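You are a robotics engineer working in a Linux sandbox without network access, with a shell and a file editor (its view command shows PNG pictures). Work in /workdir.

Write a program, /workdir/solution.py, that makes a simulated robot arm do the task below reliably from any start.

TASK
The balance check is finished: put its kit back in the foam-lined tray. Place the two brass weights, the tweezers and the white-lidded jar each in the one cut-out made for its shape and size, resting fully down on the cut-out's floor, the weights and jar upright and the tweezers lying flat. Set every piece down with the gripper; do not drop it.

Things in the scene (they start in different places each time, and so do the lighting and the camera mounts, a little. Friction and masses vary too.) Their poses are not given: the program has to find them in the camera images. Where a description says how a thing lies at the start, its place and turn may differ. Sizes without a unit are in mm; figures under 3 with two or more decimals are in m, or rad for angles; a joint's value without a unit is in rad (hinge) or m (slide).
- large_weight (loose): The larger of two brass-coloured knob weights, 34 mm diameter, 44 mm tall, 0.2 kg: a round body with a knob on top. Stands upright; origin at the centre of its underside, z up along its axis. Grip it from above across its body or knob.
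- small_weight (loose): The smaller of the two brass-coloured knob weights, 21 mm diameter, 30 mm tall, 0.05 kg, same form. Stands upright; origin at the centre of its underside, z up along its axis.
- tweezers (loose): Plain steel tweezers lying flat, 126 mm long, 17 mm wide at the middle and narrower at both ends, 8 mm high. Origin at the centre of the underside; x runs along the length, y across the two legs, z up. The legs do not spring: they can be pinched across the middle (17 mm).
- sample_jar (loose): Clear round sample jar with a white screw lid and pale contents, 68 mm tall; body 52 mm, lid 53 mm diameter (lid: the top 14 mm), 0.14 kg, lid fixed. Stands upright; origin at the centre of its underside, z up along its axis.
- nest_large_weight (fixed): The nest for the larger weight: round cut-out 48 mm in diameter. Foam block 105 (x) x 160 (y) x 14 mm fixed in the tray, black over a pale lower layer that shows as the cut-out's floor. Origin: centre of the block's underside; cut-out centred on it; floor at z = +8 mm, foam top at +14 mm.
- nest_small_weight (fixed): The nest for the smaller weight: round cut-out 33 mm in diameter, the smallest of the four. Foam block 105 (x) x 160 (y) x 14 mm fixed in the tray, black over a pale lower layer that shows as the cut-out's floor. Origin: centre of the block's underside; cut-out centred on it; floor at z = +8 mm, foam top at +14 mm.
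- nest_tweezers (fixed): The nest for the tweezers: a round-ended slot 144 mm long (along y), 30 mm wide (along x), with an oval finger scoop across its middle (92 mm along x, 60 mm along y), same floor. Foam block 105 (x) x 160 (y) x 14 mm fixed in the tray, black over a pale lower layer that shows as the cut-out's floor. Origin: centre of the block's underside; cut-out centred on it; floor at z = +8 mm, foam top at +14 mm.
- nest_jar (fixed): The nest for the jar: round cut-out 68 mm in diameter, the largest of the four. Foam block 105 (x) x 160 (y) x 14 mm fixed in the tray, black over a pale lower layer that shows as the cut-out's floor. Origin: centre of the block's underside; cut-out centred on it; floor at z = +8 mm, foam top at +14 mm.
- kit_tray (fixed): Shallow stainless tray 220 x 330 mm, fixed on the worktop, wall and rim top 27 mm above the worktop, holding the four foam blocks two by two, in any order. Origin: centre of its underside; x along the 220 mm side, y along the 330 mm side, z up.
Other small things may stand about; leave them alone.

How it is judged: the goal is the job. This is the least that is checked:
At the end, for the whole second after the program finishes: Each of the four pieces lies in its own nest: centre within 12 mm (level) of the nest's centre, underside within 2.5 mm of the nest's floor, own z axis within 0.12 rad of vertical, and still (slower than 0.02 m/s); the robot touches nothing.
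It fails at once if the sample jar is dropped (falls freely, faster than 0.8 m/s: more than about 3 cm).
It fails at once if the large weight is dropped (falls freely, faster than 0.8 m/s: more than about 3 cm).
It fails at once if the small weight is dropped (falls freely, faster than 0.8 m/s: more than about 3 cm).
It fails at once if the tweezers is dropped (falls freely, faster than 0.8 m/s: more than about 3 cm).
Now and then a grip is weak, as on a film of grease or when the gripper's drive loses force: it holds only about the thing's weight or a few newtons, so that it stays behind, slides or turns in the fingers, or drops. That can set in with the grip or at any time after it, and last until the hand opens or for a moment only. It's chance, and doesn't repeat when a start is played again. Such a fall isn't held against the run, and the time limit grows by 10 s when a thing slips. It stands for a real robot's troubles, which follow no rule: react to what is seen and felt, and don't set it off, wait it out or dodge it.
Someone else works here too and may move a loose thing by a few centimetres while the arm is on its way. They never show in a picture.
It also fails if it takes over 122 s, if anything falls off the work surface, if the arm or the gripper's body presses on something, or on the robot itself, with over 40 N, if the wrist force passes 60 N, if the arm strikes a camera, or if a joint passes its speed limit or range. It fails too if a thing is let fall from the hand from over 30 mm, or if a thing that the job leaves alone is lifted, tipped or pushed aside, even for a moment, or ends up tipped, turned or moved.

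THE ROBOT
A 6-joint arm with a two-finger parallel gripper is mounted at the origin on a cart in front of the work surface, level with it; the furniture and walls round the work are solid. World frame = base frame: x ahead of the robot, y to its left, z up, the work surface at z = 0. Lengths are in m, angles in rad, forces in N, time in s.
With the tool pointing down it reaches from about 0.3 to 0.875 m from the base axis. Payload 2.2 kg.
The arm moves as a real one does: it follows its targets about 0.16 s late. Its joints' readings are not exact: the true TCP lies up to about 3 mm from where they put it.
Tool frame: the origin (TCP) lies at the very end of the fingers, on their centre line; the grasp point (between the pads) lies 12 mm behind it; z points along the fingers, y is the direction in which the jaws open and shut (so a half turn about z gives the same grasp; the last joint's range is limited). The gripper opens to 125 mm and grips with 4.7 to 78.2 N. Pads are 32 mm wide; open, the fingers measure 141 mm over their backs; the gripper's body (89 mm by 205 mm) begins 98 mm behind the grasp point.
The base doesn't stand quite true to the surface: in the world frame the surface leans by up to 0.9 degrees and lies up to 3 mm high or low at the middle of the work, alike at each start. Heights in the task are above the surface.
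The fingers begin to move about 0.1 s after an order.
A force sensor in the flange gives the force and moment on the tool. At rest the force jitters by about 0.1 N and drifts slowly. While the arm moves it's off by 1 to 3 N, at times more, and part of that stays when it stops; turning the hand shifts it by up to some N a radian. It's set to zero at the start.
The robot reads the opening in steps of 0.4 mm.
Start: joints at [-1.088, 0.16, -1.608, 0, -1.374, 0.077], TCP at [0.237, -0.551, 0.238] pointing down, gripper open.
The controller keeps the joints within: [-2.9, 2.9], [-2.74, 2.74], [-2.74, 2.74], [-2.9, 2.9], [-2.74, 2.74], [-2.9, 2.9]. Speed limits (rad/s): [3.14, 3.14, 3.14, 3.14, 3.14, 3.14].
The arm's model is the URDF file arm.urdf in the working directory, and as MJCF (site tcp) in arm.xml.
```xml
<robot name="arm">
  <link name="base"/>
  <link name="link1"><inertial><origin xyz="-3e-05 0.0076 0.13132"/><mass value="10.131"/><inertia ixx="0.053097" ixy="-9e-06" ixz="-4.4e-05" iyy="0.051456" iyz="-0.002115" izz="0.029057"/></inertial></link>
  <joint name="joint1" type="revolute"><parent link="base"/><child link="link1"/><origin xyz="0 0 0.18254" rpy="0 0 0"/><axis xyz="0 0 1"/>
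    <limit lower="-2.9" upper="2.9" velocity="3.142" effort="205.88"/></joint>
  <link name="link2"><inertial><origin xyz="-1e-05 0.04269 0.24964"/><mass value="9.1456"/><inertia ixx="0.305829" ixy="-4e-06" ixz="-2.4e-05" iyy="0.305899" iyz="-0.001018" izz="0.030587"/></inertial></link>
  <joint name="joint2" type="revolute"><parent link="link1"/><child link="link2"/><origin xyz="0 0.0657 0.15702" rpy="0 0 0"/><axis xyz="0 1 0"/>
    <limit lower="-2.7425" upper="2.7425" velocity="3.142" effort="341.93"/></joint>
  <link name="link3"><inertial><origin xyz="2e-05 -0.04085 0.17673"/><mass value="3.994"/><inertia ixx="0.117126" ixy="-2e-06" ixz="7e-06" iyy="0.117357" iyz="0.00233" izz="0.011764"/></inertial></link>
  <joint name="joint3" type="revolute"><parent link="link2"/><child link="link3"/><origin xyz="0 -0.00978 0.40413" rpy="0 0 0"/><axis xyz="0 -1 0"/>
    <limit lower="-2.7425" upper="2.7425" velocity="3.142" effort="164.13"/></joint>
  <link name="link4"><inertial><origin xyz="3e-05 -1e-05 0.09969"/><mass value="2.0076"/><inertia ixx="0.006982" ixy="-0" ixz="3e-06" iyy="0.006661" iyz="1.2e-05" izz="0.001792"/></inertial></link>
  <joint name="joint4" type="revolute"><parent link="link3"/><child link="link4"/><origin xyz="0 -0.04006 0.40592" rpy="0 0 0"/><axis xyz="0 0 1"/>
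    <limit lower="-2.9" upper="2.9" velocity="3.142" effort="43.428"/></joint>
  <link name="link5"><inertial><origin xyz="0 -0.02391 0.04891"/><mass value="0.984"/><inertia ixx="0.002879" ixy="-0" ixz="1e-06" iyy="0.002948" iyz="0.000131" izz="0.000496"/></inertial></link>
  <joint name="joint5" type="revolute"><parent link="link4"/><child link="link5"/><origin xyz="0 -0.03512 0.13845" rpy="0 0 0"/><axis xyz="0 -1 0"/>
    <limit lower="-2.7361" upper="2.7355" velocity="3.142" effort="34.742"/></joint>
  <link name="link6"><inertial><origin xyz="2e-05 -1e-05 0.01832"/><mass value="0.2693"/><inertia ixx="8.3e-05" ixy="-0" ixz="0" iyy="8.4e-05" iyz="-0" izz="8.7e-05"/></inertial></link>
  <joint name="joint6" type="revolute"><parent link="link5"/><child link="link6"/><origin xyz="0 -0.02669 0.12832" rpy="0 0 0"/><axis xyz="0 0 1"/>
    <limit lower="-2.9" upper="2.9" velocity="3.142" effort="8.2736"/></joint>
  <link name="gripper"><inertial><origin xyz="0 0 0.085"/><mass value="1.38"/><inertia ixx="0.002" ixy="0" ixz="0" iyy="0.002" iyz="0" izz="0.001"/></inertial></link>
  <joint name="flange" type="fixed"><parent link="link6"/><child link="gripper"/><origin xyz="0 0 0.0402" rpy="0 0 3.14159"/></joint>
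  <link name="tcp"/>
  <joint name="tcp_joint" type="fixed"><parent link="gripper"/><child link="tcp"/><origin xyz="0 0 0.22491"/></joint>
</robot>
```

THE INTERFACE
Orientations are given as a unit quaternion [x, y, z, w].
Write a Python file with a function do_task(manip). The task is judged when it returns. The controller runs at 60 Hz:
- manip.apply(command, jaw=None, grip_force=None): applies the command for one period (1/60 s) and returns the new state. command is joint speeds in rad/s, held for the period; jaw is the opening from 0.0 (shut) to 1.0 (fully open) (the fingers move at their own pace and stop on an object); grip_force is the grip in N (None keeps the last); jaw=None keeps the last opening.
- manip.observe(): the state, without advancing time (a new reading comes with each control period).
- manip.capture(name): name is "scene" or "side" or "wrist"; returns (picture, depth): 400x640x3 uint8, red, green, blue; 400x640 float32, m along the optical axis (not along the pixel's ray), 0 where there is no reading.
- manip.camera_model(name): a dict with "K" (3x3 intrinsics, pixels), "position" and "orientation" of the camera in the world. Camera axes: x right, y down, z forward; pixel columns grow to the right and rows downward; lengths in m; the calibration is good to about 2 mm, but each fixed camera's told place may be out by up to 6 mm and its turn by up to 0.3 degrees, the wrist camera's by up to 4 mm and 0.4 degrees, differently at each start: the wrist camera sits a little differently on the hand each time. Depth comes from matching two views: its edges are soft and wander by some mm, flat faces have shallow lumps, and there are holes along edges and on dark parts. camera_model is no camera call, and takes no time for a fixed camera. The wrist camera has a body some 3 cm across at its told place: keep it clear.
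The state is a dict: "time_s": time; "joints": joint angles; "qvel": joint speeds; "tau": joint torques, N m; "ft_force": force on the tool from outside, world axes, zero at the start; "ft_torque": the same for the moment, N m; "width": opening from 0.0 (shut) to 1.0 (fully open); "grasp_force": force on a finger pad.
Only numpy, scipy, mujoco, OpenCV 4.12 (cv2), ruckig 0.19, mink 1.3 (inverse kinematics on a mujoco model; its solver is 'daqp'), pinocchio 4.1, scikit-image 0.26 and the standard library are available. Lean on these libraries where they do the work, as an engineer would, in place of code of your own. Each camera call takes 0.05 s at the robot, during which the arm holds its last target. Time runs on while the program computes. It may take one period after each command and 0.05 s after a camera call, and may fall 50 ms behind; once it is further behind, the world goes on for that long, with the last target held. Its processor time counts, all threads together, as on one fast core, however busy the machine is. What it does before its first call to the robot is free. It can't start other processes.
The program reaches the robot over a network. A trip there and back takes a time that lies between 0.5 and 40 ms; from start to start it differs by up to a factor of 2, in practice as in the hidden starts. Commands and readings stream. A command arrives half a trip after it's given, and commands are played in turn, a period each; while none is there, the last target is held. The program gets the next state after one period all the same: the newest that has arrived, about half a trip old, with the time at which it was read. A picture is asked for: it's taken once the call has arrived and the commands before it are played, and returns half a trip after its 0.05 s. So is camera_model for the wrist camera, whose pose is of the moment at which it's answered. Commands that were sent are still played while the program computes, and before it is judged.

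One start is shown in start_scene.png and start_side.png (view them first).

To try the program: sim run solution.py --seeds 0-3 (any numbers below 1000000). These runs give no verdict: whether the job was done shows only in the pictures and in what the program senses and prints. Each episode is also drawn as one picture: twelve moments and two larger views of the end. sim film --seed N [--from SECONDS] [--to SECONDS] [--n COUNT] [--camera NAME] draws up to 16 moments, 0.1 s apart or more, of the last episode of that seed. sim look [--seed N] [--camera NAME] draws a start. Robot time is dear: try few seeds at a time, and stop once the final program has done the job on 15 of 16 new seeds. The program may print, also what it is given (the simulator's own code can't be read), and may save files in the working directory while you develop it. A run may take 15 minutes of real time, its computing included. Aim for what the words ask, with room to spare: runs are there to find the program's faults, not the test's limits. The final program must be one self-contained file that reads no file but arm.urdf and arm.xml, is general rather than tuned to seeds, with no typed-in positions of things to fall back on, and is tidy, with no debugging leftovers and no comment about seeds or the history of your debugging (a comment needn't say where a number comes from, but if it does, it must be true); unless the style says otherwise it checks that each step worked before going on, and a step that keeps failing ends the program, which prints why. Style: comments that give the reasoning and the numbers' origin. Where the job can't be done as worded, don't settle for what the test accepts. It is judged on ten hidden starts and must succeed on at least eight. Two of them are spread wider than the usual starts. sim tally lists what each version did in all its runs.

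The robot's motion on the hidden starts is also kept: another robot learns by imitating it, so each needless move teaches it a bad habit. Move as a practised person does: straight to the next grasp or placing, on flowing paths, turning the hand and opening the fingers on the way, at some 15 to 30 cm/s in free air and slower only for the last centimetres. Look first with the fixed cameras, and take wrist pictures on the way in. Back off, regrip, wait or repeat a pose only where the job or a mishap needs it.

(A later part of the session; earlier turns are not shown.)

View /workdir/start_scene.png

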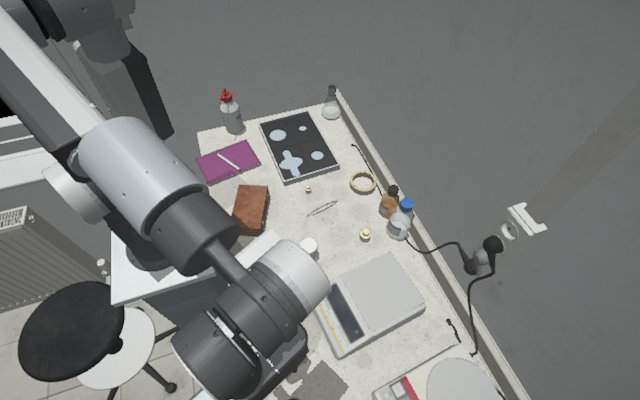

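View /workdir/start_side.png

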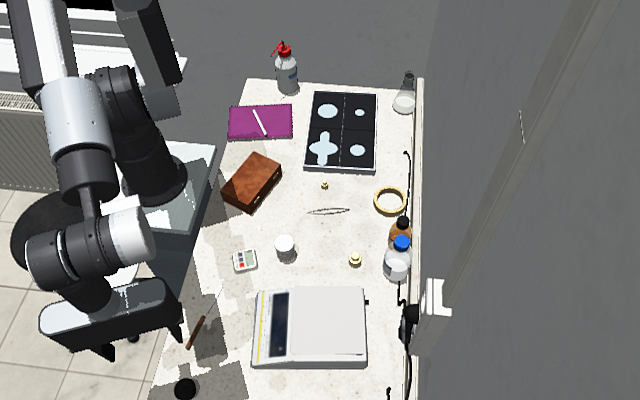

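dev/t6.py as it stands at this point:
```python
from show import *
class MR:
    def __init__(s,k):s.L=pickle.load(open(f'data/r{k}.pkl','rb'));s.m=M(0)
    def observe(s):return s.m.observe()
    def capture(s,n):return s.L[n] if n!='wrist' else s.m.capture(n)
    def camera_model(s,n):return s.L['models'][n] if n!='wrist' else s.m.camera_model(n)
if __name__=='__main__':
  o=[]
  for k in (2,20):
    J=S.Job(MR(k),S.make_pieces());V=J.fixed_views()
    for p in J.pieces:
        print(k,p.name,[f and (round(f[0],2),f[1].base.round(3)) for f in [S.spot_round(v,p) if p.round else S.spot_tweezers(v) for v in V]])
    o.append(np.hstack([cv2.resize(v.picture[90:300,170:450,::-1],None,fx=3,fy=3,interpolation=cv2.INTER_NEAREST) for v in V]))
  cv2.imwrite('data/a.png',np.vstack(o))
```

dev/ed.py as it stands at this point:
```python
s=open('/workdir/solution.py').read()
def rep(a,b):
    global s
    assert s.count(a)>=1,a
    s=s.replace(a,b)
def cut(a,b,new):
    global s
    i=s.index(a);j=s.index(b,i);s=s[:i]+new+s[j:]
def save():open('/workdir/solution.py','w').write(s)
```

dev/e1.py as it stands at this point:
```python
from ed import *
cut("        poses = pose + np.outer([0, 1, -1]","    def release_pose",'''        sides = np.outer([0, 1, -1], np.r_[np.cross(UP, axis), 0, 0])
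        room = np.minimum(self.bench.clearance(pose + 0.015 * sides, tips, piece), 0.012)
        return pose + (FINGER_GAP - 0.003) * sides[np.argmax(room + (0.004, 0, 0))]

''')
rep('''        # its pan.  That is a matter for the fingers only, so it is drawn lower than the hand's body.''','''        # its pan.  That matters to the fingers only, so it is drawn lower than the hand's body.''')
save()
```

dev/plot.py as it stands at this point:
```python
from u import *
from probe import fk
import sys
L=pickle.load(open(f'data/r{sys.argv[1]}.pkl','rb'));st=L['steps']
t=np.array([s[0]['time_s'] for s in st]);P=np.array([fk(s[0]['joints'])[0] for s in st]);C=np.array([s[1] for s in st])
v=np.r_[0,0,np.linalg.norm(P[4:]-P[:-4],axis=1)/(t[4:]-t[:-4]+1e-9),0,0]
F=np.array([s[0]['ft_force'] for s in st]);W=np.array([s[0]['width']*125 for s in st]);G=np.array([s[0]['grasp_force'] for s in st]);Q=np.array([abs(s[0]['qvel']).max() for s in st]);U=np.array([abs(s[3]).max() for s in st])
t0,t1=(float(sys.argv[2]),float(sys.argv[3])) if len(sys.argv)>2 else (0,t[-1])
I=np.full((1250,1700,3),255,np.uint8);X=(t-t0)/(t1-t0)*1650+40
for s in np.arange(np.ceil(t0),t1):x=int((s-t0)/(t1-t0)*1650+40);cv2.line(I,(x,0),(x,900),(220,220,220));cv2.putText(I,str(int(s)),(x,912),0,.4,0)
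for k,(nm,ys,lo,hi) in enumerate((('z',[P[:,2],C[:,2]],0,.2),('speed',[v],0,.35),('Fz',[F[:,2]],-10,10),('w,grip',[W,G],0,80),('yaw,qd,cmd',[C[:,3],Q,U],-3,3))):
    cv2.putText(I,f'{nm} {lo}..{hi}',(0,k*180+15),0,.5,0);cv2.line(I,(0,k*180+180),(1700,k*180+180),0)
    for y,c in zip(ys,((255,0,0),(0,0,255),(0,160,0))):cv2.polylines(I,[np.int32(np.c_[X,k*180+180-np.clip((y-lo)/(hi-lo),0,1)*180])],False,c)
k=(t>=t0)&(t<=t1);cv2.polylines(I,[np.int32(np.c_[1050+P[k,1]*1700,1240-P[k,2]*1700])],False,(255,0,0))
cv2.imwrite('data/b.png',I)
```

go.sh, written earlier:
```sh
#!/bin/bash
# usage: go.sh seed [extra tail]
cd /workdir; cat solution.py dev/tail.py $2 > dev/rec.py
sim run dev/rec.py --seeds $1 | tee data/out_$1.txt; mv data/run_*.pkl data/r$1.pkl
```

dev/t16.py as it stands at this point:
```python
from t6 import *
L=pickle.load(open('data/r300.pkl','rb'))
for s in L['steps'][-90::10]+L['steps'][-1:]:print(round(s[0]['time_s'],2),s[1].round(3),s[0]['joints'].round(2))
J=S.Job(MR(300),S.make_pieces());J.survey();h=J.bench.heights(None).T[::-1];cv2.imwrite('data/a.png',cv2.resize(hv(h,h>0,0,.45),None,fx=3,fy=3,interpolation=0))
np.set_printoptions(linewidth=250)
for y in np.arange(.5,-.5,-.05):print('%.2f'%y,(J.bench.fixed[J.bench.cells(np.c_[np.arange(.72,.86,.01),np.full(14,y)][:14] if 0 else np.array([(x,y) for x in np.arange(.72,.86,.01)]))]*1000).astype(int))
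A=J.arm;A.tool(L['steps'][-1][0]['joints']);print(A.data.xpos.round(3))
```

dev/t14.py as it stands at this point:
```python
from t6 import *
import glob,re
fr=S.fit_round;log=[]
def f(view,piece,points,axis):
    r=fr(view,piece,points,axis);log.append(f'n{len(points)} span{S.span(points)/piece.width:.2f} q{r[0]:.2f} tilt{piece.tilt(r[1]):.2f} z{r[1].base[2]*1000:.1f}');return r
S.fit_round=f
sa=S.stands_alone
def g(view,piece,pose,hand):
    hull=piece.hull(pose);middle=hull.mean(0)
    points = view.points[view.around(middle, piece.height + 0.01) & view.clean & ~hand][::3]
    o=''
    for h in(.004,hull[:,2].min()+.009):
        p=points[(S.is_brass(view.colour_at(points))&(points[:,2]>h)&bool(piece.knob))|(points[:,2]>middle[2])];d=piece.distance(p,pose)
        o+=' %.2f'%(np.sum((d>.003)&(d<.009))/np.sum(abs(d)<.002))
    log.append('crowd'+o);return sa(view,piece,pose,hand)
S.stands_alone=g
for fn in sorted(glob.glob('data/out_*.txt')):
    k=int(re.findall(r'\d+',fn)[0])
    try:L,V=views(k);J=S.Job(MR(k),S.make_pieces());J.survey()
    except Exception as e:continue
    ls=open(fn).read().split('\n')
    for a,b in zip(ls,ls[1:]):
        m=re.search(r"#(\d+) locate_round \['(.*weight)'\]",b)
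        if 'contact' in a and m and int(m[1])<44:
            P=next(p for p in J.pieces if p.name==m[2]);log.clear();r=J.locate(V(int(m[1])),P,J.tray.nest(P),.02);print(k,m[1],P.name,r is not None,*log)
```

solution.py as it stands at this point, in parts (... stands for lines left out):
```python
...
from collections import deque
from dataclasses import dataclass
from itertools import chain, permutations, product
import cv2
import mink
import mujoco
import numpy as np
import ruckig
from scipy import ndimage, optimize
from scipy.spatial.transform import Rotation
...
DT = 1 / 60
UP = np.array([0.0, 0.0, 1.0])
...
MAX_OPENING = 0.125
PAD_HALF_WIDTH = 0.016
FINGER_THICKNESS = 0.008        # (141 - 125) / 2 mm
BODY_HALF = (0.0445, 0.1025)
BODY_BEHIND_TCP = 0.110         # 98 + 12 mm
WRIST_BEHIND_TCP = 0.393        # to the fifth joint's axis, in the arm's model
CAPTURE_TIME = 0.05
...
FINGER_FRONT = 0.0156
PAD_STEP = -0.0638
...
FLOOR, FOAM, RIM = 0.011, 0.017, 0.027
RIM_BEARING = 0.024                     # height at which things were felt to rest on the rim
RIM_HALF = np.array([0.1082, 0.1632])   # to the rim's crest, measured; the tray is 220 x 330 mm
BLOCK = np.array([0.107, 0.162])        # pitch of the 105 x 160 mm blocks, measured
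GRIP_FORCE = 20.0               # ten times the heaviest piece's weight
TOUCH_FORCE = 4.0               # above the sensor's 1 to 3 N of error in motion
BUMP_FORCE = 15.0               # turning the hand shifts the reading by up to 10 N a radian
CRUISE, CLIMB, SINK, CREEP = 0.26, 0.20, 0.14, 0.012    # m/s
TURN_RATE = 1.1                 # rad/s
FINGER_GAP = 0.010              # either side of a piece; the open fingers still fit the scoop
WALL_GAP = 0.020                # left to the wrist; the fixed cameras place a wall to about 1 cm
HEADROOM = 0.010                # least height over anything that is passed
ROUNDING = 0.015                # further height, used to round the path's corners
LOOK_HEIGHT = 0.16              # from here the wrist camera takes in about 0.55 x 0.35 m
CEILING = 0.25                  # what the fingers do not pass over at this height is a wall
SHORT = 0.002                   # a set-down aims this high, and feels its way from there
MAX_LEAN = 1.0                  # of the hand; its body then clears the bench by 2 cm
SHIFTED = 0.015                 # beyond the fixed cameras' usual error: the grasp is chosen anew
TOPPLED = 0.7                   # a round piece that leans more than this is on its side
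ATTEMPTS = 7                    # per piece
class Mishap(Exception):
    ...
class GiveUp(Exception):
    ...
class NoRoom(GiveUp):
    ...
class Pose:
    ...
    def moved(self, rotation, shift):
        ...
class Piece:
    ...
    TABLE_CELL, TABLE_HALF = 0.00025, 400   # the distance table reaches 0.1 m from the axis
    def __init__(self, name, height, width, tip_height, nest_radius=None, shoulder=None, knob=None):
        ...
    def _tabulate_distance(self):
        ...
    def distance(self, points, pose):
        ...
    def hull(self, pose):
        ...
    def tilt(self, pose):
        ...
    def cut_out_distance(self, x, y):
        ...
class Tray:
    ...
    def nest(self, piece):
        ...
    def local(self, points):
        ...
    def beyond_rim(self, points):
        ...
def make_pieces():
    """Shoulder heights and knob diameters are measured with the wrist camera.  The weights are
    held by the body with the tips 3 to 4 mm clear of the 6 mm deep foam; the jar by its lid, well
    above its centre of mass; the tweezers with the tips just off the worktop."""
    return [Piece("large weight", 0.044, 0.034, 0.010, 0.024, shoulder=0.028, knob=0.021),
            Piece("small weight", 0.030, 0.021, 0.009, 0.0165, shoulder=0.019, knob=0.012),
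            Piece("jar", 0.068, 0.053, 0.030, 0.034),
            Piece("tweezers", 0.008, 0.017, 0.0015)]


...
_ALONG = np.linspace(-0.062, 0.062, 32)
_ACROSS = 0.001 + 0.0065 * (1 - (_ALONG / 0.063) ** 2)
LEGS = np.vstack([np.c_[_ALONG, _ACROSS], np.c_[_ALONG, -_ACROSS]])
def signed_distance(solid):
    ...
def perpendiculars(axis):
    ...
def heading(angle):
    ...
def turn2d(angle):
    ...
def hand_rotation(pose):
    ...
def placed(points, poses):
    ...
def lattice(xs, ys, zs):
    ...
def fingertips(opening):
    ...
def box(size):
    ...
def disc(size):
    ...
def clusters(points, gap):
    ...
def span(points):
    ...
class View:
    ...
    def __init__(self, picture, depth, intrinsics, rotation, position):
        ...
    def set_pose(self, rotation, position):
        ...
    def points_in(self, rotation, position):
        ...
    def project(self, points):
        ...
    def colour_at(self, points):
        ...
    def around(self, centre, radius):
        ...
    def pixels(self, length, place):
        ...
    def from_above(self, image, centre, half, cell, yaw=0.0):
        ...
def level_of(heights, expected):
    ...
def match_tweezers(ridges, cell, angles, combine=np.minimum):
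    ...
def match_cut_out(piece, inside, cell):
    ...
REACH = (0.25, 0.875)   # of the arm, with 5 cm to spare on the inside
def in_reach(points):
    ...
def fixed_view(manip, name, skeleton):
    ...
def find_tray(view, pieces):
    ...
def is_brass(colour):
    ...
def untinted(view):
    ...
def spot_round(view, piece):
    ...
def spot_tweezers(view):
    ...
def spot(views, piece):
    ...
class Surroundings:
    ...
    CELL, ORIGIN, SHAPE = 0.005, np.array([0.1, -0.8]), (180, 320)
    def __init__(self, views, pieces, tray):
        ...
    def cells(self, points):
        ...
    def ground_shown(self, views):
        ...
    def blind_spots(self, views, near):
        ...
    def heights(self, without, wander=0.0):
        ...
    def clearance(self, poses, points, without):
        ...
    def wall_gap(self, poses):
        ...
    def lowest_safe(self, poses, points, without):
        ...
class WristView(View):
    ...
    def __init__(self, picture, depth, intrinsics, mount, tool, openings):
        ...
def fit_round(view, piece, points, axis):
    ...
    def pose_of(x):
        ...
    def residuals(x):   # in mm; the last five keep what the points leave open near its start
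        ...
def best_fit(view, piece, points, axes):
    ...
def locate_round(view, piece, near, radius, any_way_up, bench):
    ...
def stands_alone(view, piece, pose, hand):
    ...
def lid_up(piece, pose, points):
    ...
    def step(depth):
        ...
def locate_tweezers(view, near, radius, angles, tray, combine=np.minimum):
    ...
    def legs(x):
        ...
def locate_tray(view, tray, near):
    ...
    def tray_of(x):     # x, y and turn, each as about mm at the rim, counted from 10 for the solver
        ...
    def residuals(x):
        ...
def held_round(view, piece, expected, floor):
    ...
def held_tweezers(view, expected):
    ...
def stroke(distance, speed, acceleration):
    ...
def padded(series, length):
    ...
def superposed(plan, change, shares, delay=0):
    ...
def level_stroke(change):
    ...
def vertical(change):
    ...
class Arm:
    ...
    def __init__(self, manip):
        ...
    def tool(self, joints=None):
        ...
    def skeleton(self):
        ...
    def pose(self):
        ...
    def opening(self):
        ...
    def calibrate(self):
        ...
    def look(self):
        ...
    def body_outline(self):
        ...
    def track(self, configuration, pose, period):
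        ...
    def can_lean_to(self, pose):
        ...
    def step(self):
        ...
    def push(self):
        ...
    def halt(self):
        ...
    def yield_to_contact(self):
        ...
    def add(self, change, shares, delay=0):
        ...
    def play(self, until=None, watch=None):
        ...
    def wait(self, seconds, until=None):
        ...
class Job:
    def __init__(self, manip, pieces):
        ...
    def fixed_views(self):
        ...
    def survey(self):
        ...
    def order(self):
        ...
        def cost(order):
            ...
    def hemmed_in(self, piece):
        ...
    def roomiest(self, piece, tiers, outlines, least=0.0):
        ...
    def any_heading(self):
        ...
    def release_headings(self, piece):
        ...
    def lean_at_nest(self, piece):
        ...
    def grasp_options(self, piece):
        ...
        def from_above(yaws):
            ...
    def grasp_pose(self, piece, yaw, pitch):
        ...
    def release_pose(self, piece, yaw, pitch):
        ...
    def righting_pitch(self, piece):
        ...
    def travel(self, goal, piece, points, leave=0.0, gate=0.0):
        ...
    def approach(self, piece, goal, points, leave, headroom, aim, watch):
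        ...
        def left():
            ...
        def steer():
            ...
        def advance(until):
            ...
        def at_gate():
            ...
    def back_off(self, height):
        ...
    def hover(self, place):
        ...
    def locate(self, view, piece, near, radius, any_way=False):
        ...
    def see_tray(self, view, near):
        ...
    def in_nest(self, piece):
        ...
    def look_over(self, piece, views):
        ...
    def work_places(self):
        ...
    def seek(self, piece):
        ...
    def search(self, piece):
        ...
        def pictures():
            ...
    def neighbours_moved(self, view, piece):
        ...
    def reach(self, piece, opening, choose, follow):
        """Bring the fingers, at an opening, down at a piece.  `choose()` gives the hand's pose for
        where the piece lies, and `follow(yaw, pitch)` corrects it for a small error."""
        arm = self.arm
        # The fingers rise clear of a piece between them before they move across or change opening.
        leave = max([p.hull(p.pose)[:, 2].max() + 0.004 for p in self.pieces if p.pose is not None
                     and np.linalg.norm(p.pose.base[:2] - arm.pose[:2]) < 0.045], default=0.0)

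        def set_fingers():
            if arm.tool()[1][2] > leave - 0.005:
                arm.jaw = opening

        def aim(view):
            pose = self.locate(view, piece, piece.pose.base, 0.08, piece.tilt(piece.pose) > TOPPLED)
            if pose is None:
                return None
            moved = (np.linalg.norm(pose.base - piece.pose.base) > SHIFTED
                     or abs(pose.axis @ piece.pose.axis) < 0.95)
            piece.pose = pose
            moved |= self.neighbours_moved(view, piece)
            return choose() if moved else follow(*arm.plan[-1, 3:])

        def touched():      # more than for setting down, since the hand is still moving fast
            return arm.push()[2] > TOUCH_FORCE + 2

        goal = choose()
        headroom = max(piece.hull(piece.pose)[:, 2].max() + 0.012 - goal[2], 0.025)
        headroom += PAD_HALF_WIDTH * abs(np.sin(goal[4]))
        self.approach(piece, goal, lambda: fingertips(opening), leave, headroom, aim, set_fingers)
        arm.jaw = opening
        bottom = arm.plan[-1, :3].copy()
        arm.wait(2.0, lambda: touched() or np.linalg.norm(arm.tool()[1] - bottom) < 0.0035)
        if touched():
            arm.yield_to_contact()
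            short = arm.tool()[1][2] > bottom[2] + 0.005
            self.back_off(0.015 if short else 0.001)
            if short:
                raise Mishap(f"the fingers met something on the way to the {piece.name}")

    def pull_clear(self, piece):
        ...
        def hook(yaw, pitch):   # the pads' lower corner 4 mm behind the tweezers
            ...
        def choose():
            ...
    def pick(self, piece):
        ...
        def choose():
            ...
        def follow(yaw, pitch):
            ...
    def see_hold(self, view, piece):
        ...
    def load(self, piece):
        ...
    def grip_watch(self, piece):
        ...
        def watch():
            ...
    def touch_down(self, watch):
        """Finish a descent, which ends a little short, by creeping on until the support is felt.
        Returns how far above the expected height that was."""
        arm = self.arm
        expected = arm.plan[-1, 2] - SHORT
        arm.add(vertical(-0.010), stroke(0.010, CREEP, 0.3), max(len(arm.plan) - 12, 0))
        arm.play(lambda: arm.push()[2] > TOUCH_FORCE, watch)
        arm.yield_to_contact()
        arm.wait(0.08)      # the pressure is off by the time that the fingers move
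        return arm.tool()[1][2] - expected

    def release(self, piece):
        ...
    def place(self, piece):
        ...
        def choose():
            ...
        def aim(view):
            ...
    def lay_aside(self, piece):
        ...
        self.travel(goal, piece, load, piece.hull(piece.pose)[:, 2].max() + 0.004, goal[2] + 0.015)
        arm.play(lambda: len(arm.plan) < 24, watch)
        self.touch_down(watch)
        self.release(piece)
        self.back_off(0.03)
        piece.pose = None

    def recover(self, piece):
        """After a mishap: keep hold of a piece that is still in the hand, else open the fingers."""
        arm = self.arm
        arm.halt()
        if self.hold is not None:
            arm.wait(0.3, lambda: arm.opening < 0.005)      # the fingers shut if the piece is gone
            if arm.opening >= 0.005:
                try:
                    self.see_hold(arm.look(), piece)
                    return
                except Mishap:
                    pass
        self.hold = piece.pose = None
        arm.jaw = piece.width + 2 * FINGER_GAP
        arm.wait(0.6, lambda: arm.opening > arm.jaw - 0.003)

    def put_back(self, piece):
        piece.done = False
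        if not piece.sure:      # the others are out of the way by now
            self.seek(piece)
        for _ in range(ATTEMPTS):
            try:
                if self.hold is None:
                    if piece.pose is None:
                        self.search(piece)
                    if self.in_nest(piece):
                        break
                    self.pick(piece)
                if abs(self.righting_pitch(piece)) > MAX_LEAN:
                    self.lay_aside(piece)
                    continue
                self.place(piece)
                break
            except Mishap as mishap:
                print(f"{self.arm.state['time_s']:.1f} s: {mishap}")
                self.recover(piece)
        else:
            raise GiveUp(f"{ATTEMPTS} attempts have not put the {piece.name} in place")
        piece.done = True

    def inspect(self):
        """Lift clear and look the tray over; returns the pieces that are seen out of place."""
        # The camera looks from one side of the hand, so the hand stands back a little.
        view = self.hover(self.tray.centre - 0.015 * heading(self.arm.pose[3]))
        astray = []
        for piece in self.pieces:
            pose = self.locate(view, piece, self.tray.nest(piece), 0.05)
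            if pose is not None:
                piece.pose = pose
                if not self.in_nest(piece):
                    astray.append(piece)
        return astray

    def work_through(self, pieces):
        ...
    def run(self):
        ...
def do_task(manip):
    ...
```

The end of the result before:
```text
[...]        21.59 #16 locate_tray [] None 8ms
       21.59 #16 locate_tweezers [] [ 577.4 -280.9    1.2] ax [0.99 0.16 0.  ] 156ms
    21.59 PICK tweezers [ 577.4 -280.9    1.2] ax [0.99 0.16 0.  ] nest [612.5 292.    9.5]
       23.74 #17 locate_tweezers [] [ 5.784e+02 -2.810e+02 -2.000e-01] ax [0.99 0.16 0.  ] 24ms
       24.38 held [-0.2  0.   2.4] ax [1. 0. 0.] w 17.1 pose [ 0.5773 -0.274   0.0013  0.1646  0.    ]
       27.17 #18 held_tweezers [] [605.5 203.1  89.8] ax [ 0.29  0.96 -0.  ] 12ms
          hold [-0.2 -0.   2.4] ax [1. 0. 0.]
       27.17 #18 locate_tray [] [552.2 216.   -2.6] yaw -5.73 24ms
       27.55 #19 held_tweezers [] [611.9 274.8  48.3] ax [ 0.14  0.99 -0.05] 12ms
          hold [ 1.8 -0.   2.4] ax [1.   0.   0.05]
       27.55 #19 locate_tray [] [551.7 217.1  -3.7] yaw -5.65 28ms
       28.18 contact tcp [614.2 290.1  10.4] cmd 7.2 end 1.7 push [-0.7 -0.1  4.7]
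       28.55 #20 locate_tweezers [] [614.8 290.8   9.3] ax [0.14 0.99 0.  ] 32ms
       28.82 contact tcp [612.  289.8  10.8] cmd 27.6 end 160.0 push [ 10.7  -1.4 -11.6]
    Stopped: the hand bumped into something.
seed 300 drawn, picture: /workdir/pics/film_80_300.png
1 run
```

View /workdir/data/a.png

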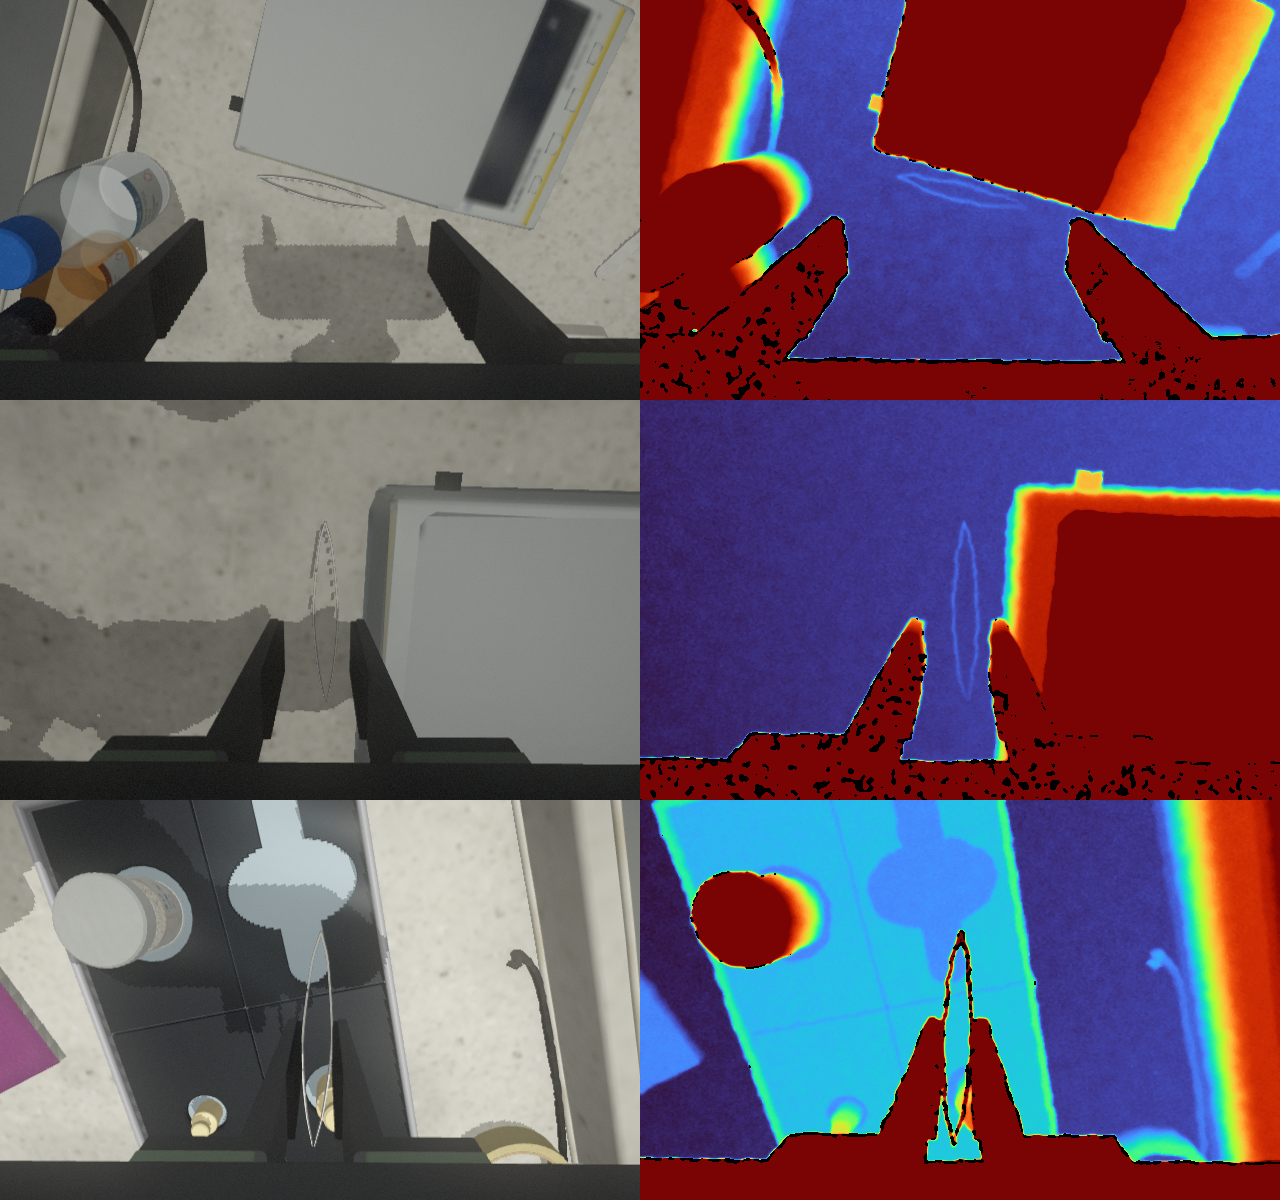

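```bash
cd /workdir; sed -n '/def hover/,/# Seeing/p' solution.py; cat > dev/t22.py <<'E'
from t6 import *
np.set_printoptions(linewidth=200,suppress=True)
L=pickle.load(open('data/r300.pkl','rb'));A=S.Job(M(0),S.make_pieces()).arm
for s in L['steps'][-42:]:print(round(s[0]['time_s'],3),(A.tool(s[0]['joints'])[1]*1000).round(1),(s[1][:3]*1000).round(1),s[0]['ft_force'].round(1),s[0]['ft_torque'].round(2),round(s[0]['width']*125,1),round(s[0]['grasp_force'],1),s[2])
E
python dev/t22.py
```

View /workdir/pics/film_80_300.png

```text
    def hover(self, place):
        """Take a wrist picture from above a place, or from as near it as walls and tall things
        allow, with the fingers opened out of its way."""
        arm = self.arm
        steps = np.arange(-6, 7) * 0.025
        shifts = lattice(steps, steps, [0])[:, :2]
        goals = np.array([np.r_[place[:2] + shift, 0, arm.pose[3], 0] for shift in shifts])
        wide = np.vstack([arm.body_outline(), fingertips(MAX_OPENING)])
        goals[:, 2] = np.maximum(self.bench.lowest_safe(goals, wide, None), LOOK_HEIGHT)
        free = (goals[:, 2] < CEILING) & (self.bench.wall_gap(goals) > WALL_GAP) & in_reach(goals)
        if not free.any():
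            return arm.look()
        goal = goals[free][np.argmin(np.linalg.norm(shifts[free], axis=1) + goals[free, 2])]
        self.travel(goal, None, fingertips(arm.opening), min(arm.pose[2] + 0.05, LOOK_HEIGHT))
        arm.play(lambda: arm.pose[2] > goal[2] - 0.04)
        arm.jaw = MAX_OPENING
        arm.play()
        arm.wait(0.15)
        return arm.look()

    # Seeing
28.117 [614.3 290.1  11.1] [612.7 290.6   8. ] [-0.2  2.8  0. ] [-0.02  0.   -0.1 ] 17.1 20.0 0.0
28.133 [614.3 290.1  10.9] [612.7 290.6   7.8] [-0.   3.   0.1] [-0.01  0.   -0.08] 17.1 20.0 0.0
28.15 [614.3 290.1  10.6] [612.7 290.6   7.6] [-0.2  3.3 -0. ] [-0.01  0.   -0.09] 17.1 20.0 0.0
28.167 [614.3 290.1  10.5] [612.7 290.6   7.4] [-0.7  3.3  4.7] [ 0.05  0.03 -0.1 ] 17.1 20.0 0.0
28.183 [614.2 290.1  10.4] [612.7 290.6   7.2] [-1.2  2.8  3.9] [-0.09  0.21 -0.08] 17.1 20.0 0.0
28.2 [614.4 290.2  10.5] [613.5 290.4   8.8] [-1.2  2.8  3. ] [-0.09  0.18 -0.09] 17.1 20.0 0.0
28.217 [614.6 290.2  10.5] [613.9 290.2   9.8] [-0.3  3.1  3.9] [-0.05  0.13 -0.09] 17.1 20.0 0.0
28.233 [614.6 290.3  10.4] [614.2 290.1  10.4] [-1.4  2.6  6.8] [-0.07  0.24 -0.08] 17.1 20.0 0.0
28.25 [614.6 290.3  10.4] [614.2 290.1  10.4] [-1.3  2.8  7.6] [-0.12  0.35 -0.08] 17.1 20.0 0.0
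28.267 [614.6 290.3  10.4] [614.2 290.1  10.4] [-1.6  2.7  7.8] [-0.13  0.37 -0.08] 17.1 20.0 0.0
28.283 [614.6 290.3  10.4] [614.2 290.1  10.4] [-1.6  2.7  7.7] [-0.1   0.34 -0.09] 17.1 20.0 0.037000000000000005
28.3 [614.6 290.3  10.4] [614.2 290.1  10.4] [-1.3  2.7  7.8] [-0.08  0.34 -0.09] 17.1 20.0 0.037000000000000005
28.317 [614.6 290.3  10.4] [614.2 290.1  10.4] [-1.4  2.9  8. ] [-0.08  0.36 -0.09] 17.1 20.0 0.037000000000000005
28.333 [614.6 290.3  10.4] [614.2 290.1  10.4] [-1.4  2.7  7.7] [-0.09  0.37 -0.09] 17.1 20.0 0.037000000000000005
28.35 [614.6 290.3  10.4] [614.2 290.1  10.4] [-1.6  3.   7.9] [-0.1   0.36 -0.1 ] 17.1 20.0 0.037000000000000005
28.367 [614.6 290.3  10.4] [614.2 290.1  10.4] [-1.6  2.9  6.6] [-0.12  0.32 -0.1 ] 17.1 20.0 0.037000000000000005
28.383 [614.7 290.3  10.4] [614.2 290.1  10.4] [-1.1  2.8  4.9] [-0.11  0.19 -0.08] 17.4 4.4 0.037000000000000005
28.4 [614.9 290.5  10.3] [614.2 290.1  10.4] [0.4 4.1 0.3] [ 0.04 -0.08 -0.11] 18.9 0.0 0.037000000000000005
28.417 [614.3 290.5  10.1] [614.2 290.1  10.4] [-3.2  6.3 12.9] [ 0.75  0.84 -0.08] 21.4 8.0 0.037000000000000005
28.433 [613.  290.5  10.2] [614.2 290.1  10.4] [-8.2  7.4  6.4] [ 0.63  1.74 -0.12] 24.6 3.1 0.037000000000000005
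28.45 [612.6 290.4  10.2] [614.2 290.1  10.4] [-4.3  4.   6. ] [ 0.25  1.33 -0.09] 28.1 3.2 0.037000000000000005
28.467 [611.6 290.4  10.2] [614.2 290.1  10.4] [-7.7  5.6 10.1] [ 0.34  1.68 -0.08] 30.6 5.9 0.037000000000000005
28.483 [610.7 290.5  10.3] [614.2 290.1  10.4] [-10.    5.7  10.5] [ 0.51  2.5  -0.1 ] 32.4 4.9 0.037000000000000005
28.567 [609.  290.6  10.4] [614.2 290.1  10.4] [-12.3   7.6  14.7] [ 0.89  3.07 -0.08] 35.9 7.2 0.037000000000000005
28.583 [608.9 290.7  10.4] [614.2 290.1  10.5] [-12.1   7.4  14.8] [ 0.87  3.08 -0.07] 36.3 7.3 0.037000000000000005
28.6 [608.8 290.6  10.4] [614.2 290.1  10.6] [-12.1   7.4  14.2] [ 0.85  3.06 -0.07] 36.3 7.2 0.037000000000000005
28.617 [608.7 290.6  10.4] [614.2 290.1  10.8] [-12.5   7.2  14.4] [ 0.83  3.04 -0.08] 36.7 7.2 0.037000000000000005
28.633 [608.7 290.6  10.4] [614.2 290.1  11.1] [-12.4   7.   14.7] [ 0.81  3.06 -0.1 ] 36.7 7.3 0.037000000000000005
28.65 [608.7 290.7  10.4] [614.2 290.1  11.5] [-12.2   7.3  14.8] [ 0.83  3.09 -0.08] 36.7 7.4 0.037000000000000005
28.667 [608.6 290.6  10.4] [614.2 290.1  12.1] [-12.4   7.2  14.5] [ 0.86  3.09 -0.08] 36.7 7.3 0.037000000000000005
28.683 [608.6 290.7  10.4] [614.2 290.1  13. ] [-12.2   7.4  14.8] [ 0.89  3.08 -0.09] 36.7 7.3 0.037000000000000005
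28.7 [608.6 290.6  10.4] [614.2 290.1  14. ] [-12.4   7.2  14.4] [ 0.89  3.03 -0.08] 36.7 7.2 0.037000000000000005
28.717 [608.6 290.7  10.4] [614.2 290.1  15.3] [-12.6   7.4  14.5] [ 0.9   3.   -0.08] 36.7 7.1 0.037000000000000005
28.733 [608.6 290.7  10.4] [614.2 290.1  16.8] [-12.    7.7  13.5] [ 0.93  2.9  -0.08] 36.7 6.7 0.037000000000000005
28.75 [608.6 290.6  10.4] [614.2 290.1  18.5] [-11.    7.6  11.8] [ 0.94  2.79 -0.07] 37.0 5.9 0.037000000000000005
28.767 [608.7 290.6  10.5] [614.2 290.1  20.5] [-11.    7.9   8.5] [ 0.78  2.25 -0.09] 37.0 4.1 0.037000000000000005
28.783 [609.7 290.3  10.5] [614.2 290.1  22.6] [-5.5  3.8  1.6] [ 0.06  0.72 -0.11] 37.0 0.7 0.037000000000000005
28.8 [611.3 290.2  10.5] [614.2 290.1  25. ] [ 3.3  4.2 -1.2] [ 0.02 -0.38 -0.09] 37.0 0.0 0.037000000000000005
28.817 [612.  289.8  10.8] [614.2 290.1  27.6] [ 2.2  5.  -1.5] [ 0.26 -0.23 -0.09] 37.0 0.0 0.037000000000000005
28.833 [612.2 289.   11.4] [613.1 290.   19.2] [ 0.7  3.5 -0.9] [-0.07 -0.   -0.11] 37.0 0.0 0.037000000000000005
28.85 [612.4 288.3  12.1] [612.4 289.9  14.1] [ 2.   1.  -1.8] [-0.2  -0.18 -0.1 ] 37.0 0.0 0.037000000000000005
28.867 [612.3 288.   13.2] [612.  289.8  10.8] [ 1.   1.  -1.5] [-0.19 -0.03 -0.1 ] 37.0 0.0 0.037000000000000005
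```

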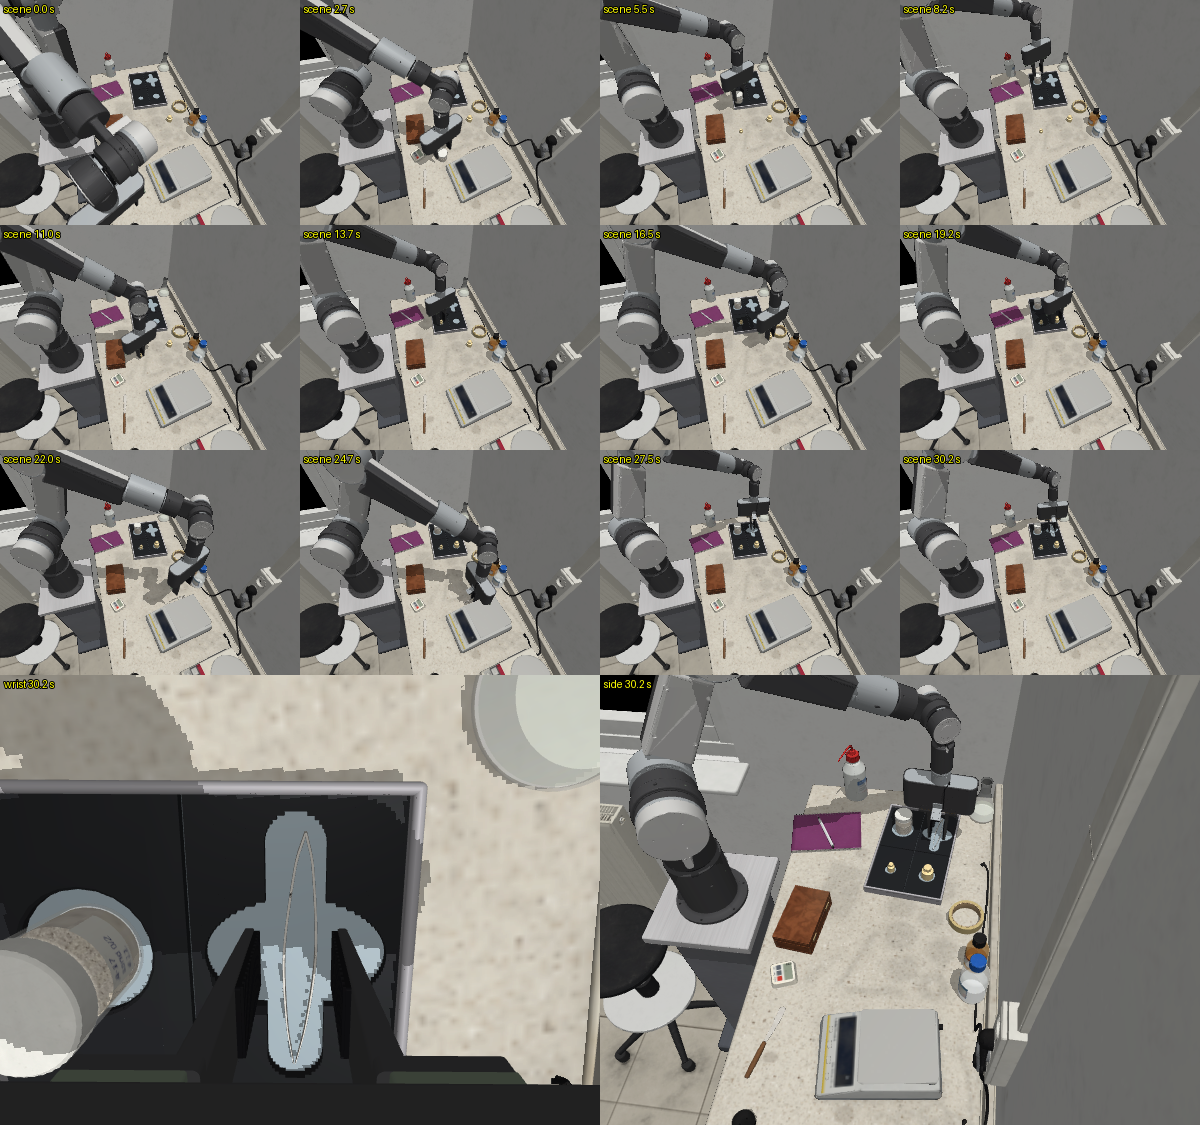

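```bash
cd /workdir; cat > dev/e1.py <<'E'
from ed import *
rep('''        arm.yield_to_contact()
        arm.wait(0.08)      # the pressure is off by the time that the fingers move
''','''        arm.yield_to_contact()
        # The lagging arm presses on a little.  Ease that off by the time that the fingers move, or
        # they would drag on the floor beside the tweezers.
        arm.add(vertical(0.0008), np.ones(1))
        arm.wait(0.08)
''')
rep('Piece("tweezers", 0.008, 0.017, 0.0015)','Piece("tweezers", 0.008, 0.017, 0.002)')
rep('''        view = self.hover(self.tray.centre - 0.015 * heading(self.arm.pose[3]))
''','''        place = self.tray.centre - 0.015 * heading(self.arm.pose[3])
        try:
            view = self.hover(place)
        except Mishap as mishap:
            self.report(mishap)
            view = self.hover(place)
''')
rep('''                print(f"{self.arm.state['time_s']:.1f} s: {mishap}")
''','''                self.report(mishap)
''')
rep('''    def recover(self, piece):''','''    def report(self, mishap):
        print(f"{self.arm.state['time_s']:.1f} s: {mishap}")

    def recover(self, piece):''')
save()
E
(cd dev; python e1.py); awk 'length>100' solution.py; dev/go.sh 300 >/dev/null; head -2 data/out_300.txt;  sed -n '/#15/,$p' data/out_300.txt; python dev/plot.py 300
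```

View /workdir/data/b.png

```text
seed 300: ran (31.43 s, 1.25 s of it while the program computed)
  peaks (forces smoothed over 0.04 s; joint_speed as a share of its limit): {'wrist_N': 8.89, 'joint_speed': 0.34}; upsets: ['sample_jar was moved 15 mm at 1.9 s']
       18.31 #15 locate_round ['large weight'] [598.8 129.9   9.6] ax [-0. -0.  1.] 40ms
       21.53 #16 locate_tray [] None 4ms
       21.53 #16 locate_tweezers [] [ 578.8 -280.9    1.1] ax [0.99 0.16 0.  ] 159ms
    21.53 PICK tweezers [ 578.8 -280.9    1.1] ax [0.99 0.16 0.  ] nest [612.9 291.7   9.5]
       23.72 #17 locate_tweezers [] [ 5.785e+02 -2.809e+02 -2.000e-01] ax [0.99 0.16 0.  ] 28ms
       24.35 held [-0.3  0.   2.9] ax [1. 0. 0.] w 17.1 pose [ 0.5773 -0.274   0.0018  0.1628  0.    ]
       27.12 #18 held_tweezers [] [605.6 198.6  90.6] ax [ 0.3   0.95 -0.  ] 12ms
          hold [-0.3  0.   2.9] ax [ 1. -0.  0.]
       27.12 #18 locate_tray [] [552.3 215.9  -2.7] yaw -5.67 28ms
       27.52 #19 held_tweezers [] [611.7 272.3  47.7] ax [ 0.14  0.98 -0.15] 13ms
          hold [-0.3 -0.   2.9] ax [ 0.99 -0.    0.15]
       27.52 #19 locate_tray [] [551.6 217.   -3.6] yaw -5.55 21ms
       28.12 contact tcp [614.8 291.4  12. ] cmd 8.3 end 2.3 push [-0.5 -3.1  6.4]
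       28.49 #20 locate_tweezers [] [615.2 292.2   9. ] ax [0.11 0.99 0.  ] 32ms
       30.01 #21 locate_round ['large weight'] [600.3 128.6   9.4] ax [-0.03 -0.02  1.  ] 20ms
       30.01 #21 locate_round ['small weight'] [493.8 139.2   8.8] ax [0.01 0.05 1.  ] 16ms
       30.01 #21 locate_round ['jar'] [508.8 302.1   7.9] ax [-0.01  0.    1.  ] 28ms
       30.01 #21 locate_tweezers [] [616.7 291.1   9.7] ax [0.11 0.99 0.  ] 28ms
    All four pieces are in their nests.
seed 300 drawn, picture: /workdir/pics/film_81_300.png
1 run
```

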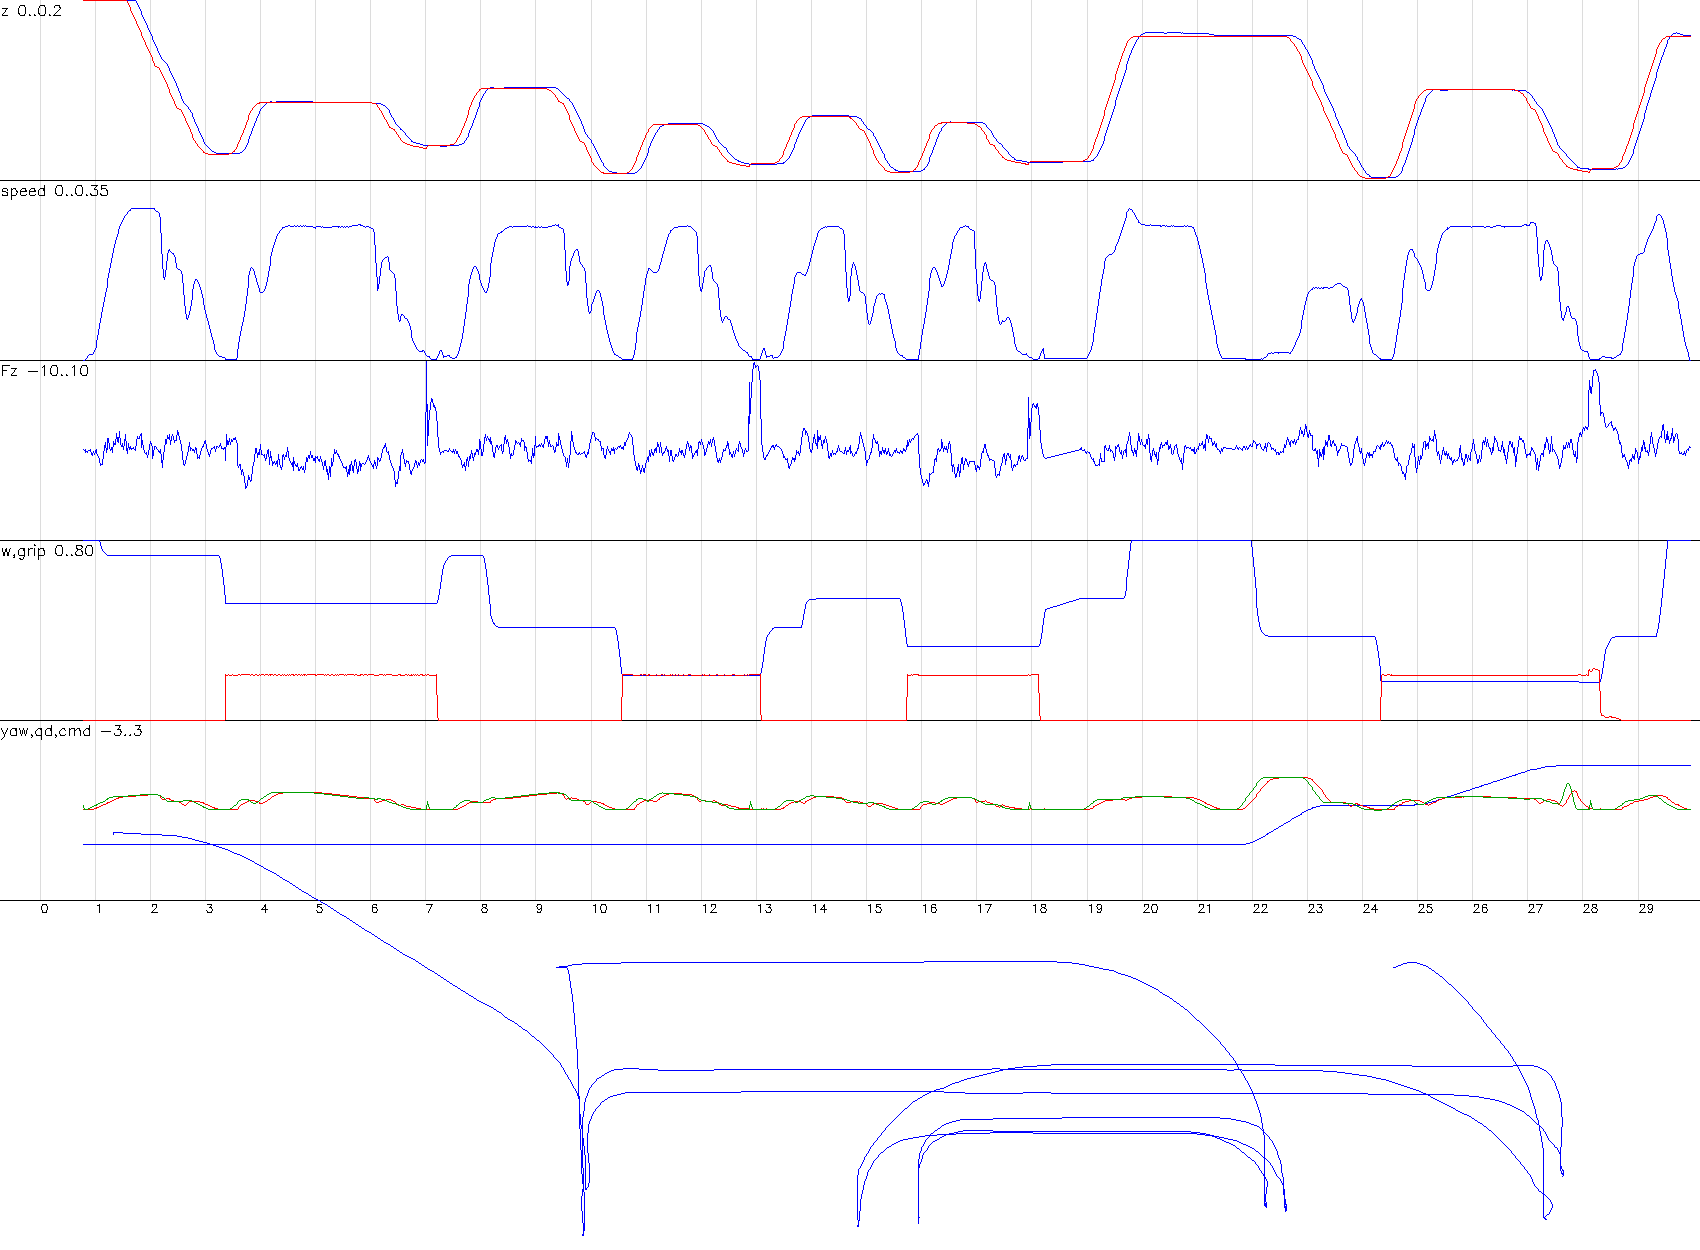

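```bash
cd /workdir; cat > dev/t23.py <<'E'
from t6 import *
import glob,re,inspect
src=inspect.getsource(S.held_tweezers).replace("    best = np","    return scores.reshape(41,21)\n    best = np");d=dict(vars(S));exec(src,d);f=d['held_tweezers']
np.set_printoptions(linewidth=220,suppress=True)
for fn in sorted(glob.glob('data/out_*.txt')):
    k=int(re.findall(r'\d+',fn)[0]);txt=open(fn).read()
    if 'held_tweezers' not in txt:continue
    L,V=views(k);hold=None
    for l in txt.split('\n'):
        m=re.search(r'held \[(.*)\] ax \[(.*)\] w 1[67]',l)
        if m:hold=S.Pose(np.array(m[1].split(),float)/1000,np.array(m[2].split(),float))
        m=re.search(r'#(\d+) held_tweezers',l)
        if m and int(m[1])<44:
            v=V(int(m[1]));s=f(v,hold.moved(v.tool_rotation,v.tool_position));print(k,m[1],s.max(1)[14:27].round(2),'best',round((s.max(1).argmax()-20)*.05,2),s.max().round(2))
E
python dev/t23.py
```

```text
100 3 [0.58 0.58 0.59 0.6  0.61 0.63 0.65 0.65 0.64 0.61 0.57 0.52 0.44] best 0.05 0.65
100 4 [0.54 0.53 0.55 0.56 0.57 0.6  0.61 0.61 0.6  0.57 0.52 0.46 0.39] best 0.05 0.61
101 3 [0.53 0.55 0.56 0.59 0.61 0.63 0.68 0.68 0.66 0.61 0.54 0.47 0.44] best 0.05 0.68
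101 4 [0.51 0.52 0.54 0.56 0.58 0.61 0.64 0.64 0.61 0.55 0.45 0.4  0.39] best 0.05 0.64
102 12 [0.6  0.61 0.61 0.61 0.63 0.64 0.64 0.63 0.61 0.57 0.52 0.46 0.41] best -0.05 0.64
102 13 [0.58 0.59 0.59 0.59 0.6  0.62 0.63 0.63 0.61 0.57 0.52 0.45 0.39] best -0.75 0.64
103 14 [0.64 0.64 0.66 0.66 0.68 0.7  0.72 0.72 0.7  0.67 0.62 0.54 0.5 ] best 0.0 0.72
103 15 [0.57 0.57 0.59 0.62 0.63 0.65 0.67 0.67 0.65 0.61 0.55 0.47 0.43] best 0.0 0.67
104 8 [0.56 0.57 0.58 0.6  0.61 0.63 0.63 0.63 0.61 0.56 0.5  0.43 0.41] best 0.0 0.63
104 9 [0.53 0.54 0.55 0.57 0.59 0.6  0.6  0.61 0.59 0.54 0.48 0.44 0.4 ] best 0.05 0.61
105 3 [0.56 0.58 0.58 0.59 0.6  0.61 0.61 0.61 0.58 0.55 0.51 0.45 0.42] best 0.0 0.61
105 4 [0.54 0.55 0.57 0.58 0.59 0.6  0.61 0.6  0.58 0.54 0.49 0.44 0.41] best 0.0 0.61
12 5 [0.58 0.59 0.61 0.62 0.64 0.67 0.67 0.67 0.64 0.6  0.54 0.48 0.5 ] best 0.0 0.67
12 6 [0.56 0.56 0.58 0.59 0.6  0.61 0.62 0.62 0.59 0.55 0.49 0.43 0.44] best 0.0 0.62
12 7 [0.57 0.57 0.59 0.6  0.62 0.64 0.65 0.65 0.64 0.6  0.54 0.47 0.47] best 0.0 0.65
12 12 [0.69 0.68 0.69 0.69 0.69 0.69 0.7  0.7  0.7  0.69 0.67 0.65 0.61] best 0.1 0.7
12 13 [0.64 0.64 0.64 0.64 0.64 0.64 0.65 0.66 0.65 0.64 0.62 0.59 0.54] best 0.05 0.66
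12 18 [0.37 0.38 0.38 0.38 0.38 0.4  0.4  0.41 0.4  0.4  0.39 0.38 0.35] best 0.05 0.41
12 21 [0.61 0.6  0.6  0.61 0.62 0.64 0.66 0.67 0.68 0.69 0.68 0.66 0.62] best 0.15 0.69
12 22 [0.56 0.57 0.57 0.58 0.59 0.61 0.62 0.62 0.63 0.63 0.62 0.6  0.54] best 0.1 0.63
2 8 [0.56 0.58 0.59 0.59 0.61 0.62 0.62 0.62 0.6  0.56 0.51 0.46 0.45] best -0.05 0.62
2 9 [0.54 0.55 0.57 0.57 0.58 0.61 0.61 0.61 0.59 0.55 0.5  0.43 0.4 ] best 0.0 0.61
20 3 [0.58 0.59 0.59 0.6  0.62 0.64 0.64 0.64 0.61 0.57 0.52 0.46 0.45] best 0.0 0.64
20 4 [0.52 0.53 0.54 0.55 0.58 0.6  0.61 0.62 0.6  0.57 0.5  0.43 0.4 ] best 0.05 0.62
200 19 [0.65 0.66 0.67 0.68 0.7  0.71 0.71 0.7  0.67 0.63 0.57 0.52 0.49] best -0.05 0.71
200 20 [0.59 0.59 0.6  0.62 0.62 0.64 0.65 0.64 0.62 0.57 0.51 0.44 0.41] best 0.0 0.65
300 18 [0.54 0.55 0.55 0.55 0.55 0.56 0.55 0.55 0.55 0.55 0.54 0.51 0.46] best -0.85 0.63
300 19 [0.45 0.46 0.45 0.45 0.44 0.44 0.43 0.44 0.43 0.44 0.43 0.39 0.35] best -0.85 0.52
301 8 [0.66 0.66 0.68 0.67 0.68 0.7  0.71 0.71 0.69 0.67 0.61 0.54 0.51] best -0.85 0.72
301 9 [0.58 0.58 0.59 0.59 0.6  0.62 0.63 0.64 0.61 0.58 0.52 0.46 0.42] best -0.85 0.66
35 9 [0.64 0.65 0.66 0.68 0.7  0.71 0.71 0.7  0.68 0.65 0.59 0.53 0.5 ] best 0.0 0.71
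35 10 [0.57 0.58 0.59 0.6  0.61 0.63 0.64 0.65 0.63 0.62 0.56 0.5  0.48] best 0.05 0.65
Traceback (most recent call last):
  File "/workdir/dev/t23.py", line 8, in <module>
    L,V=views(k);hold=None
        ~~~~~^^^
  File "/workdir/dev/show.py", line 3, in views
    L=pickle.load(open(f'data/r{seed}.pkl','rb'));return L,lambda i:(lambda p:mkview(p['pic'],p['K'],p['R'],p['p'],p['mR'],p['m'],p['w']))(L['pics'][i])
                  ~~~~^^^^^^^^^^^^^^^^^^^^^^^^^^
FileNotFoundError: [Errno 2] No such file or directory: 'data/r8.pkl'
```

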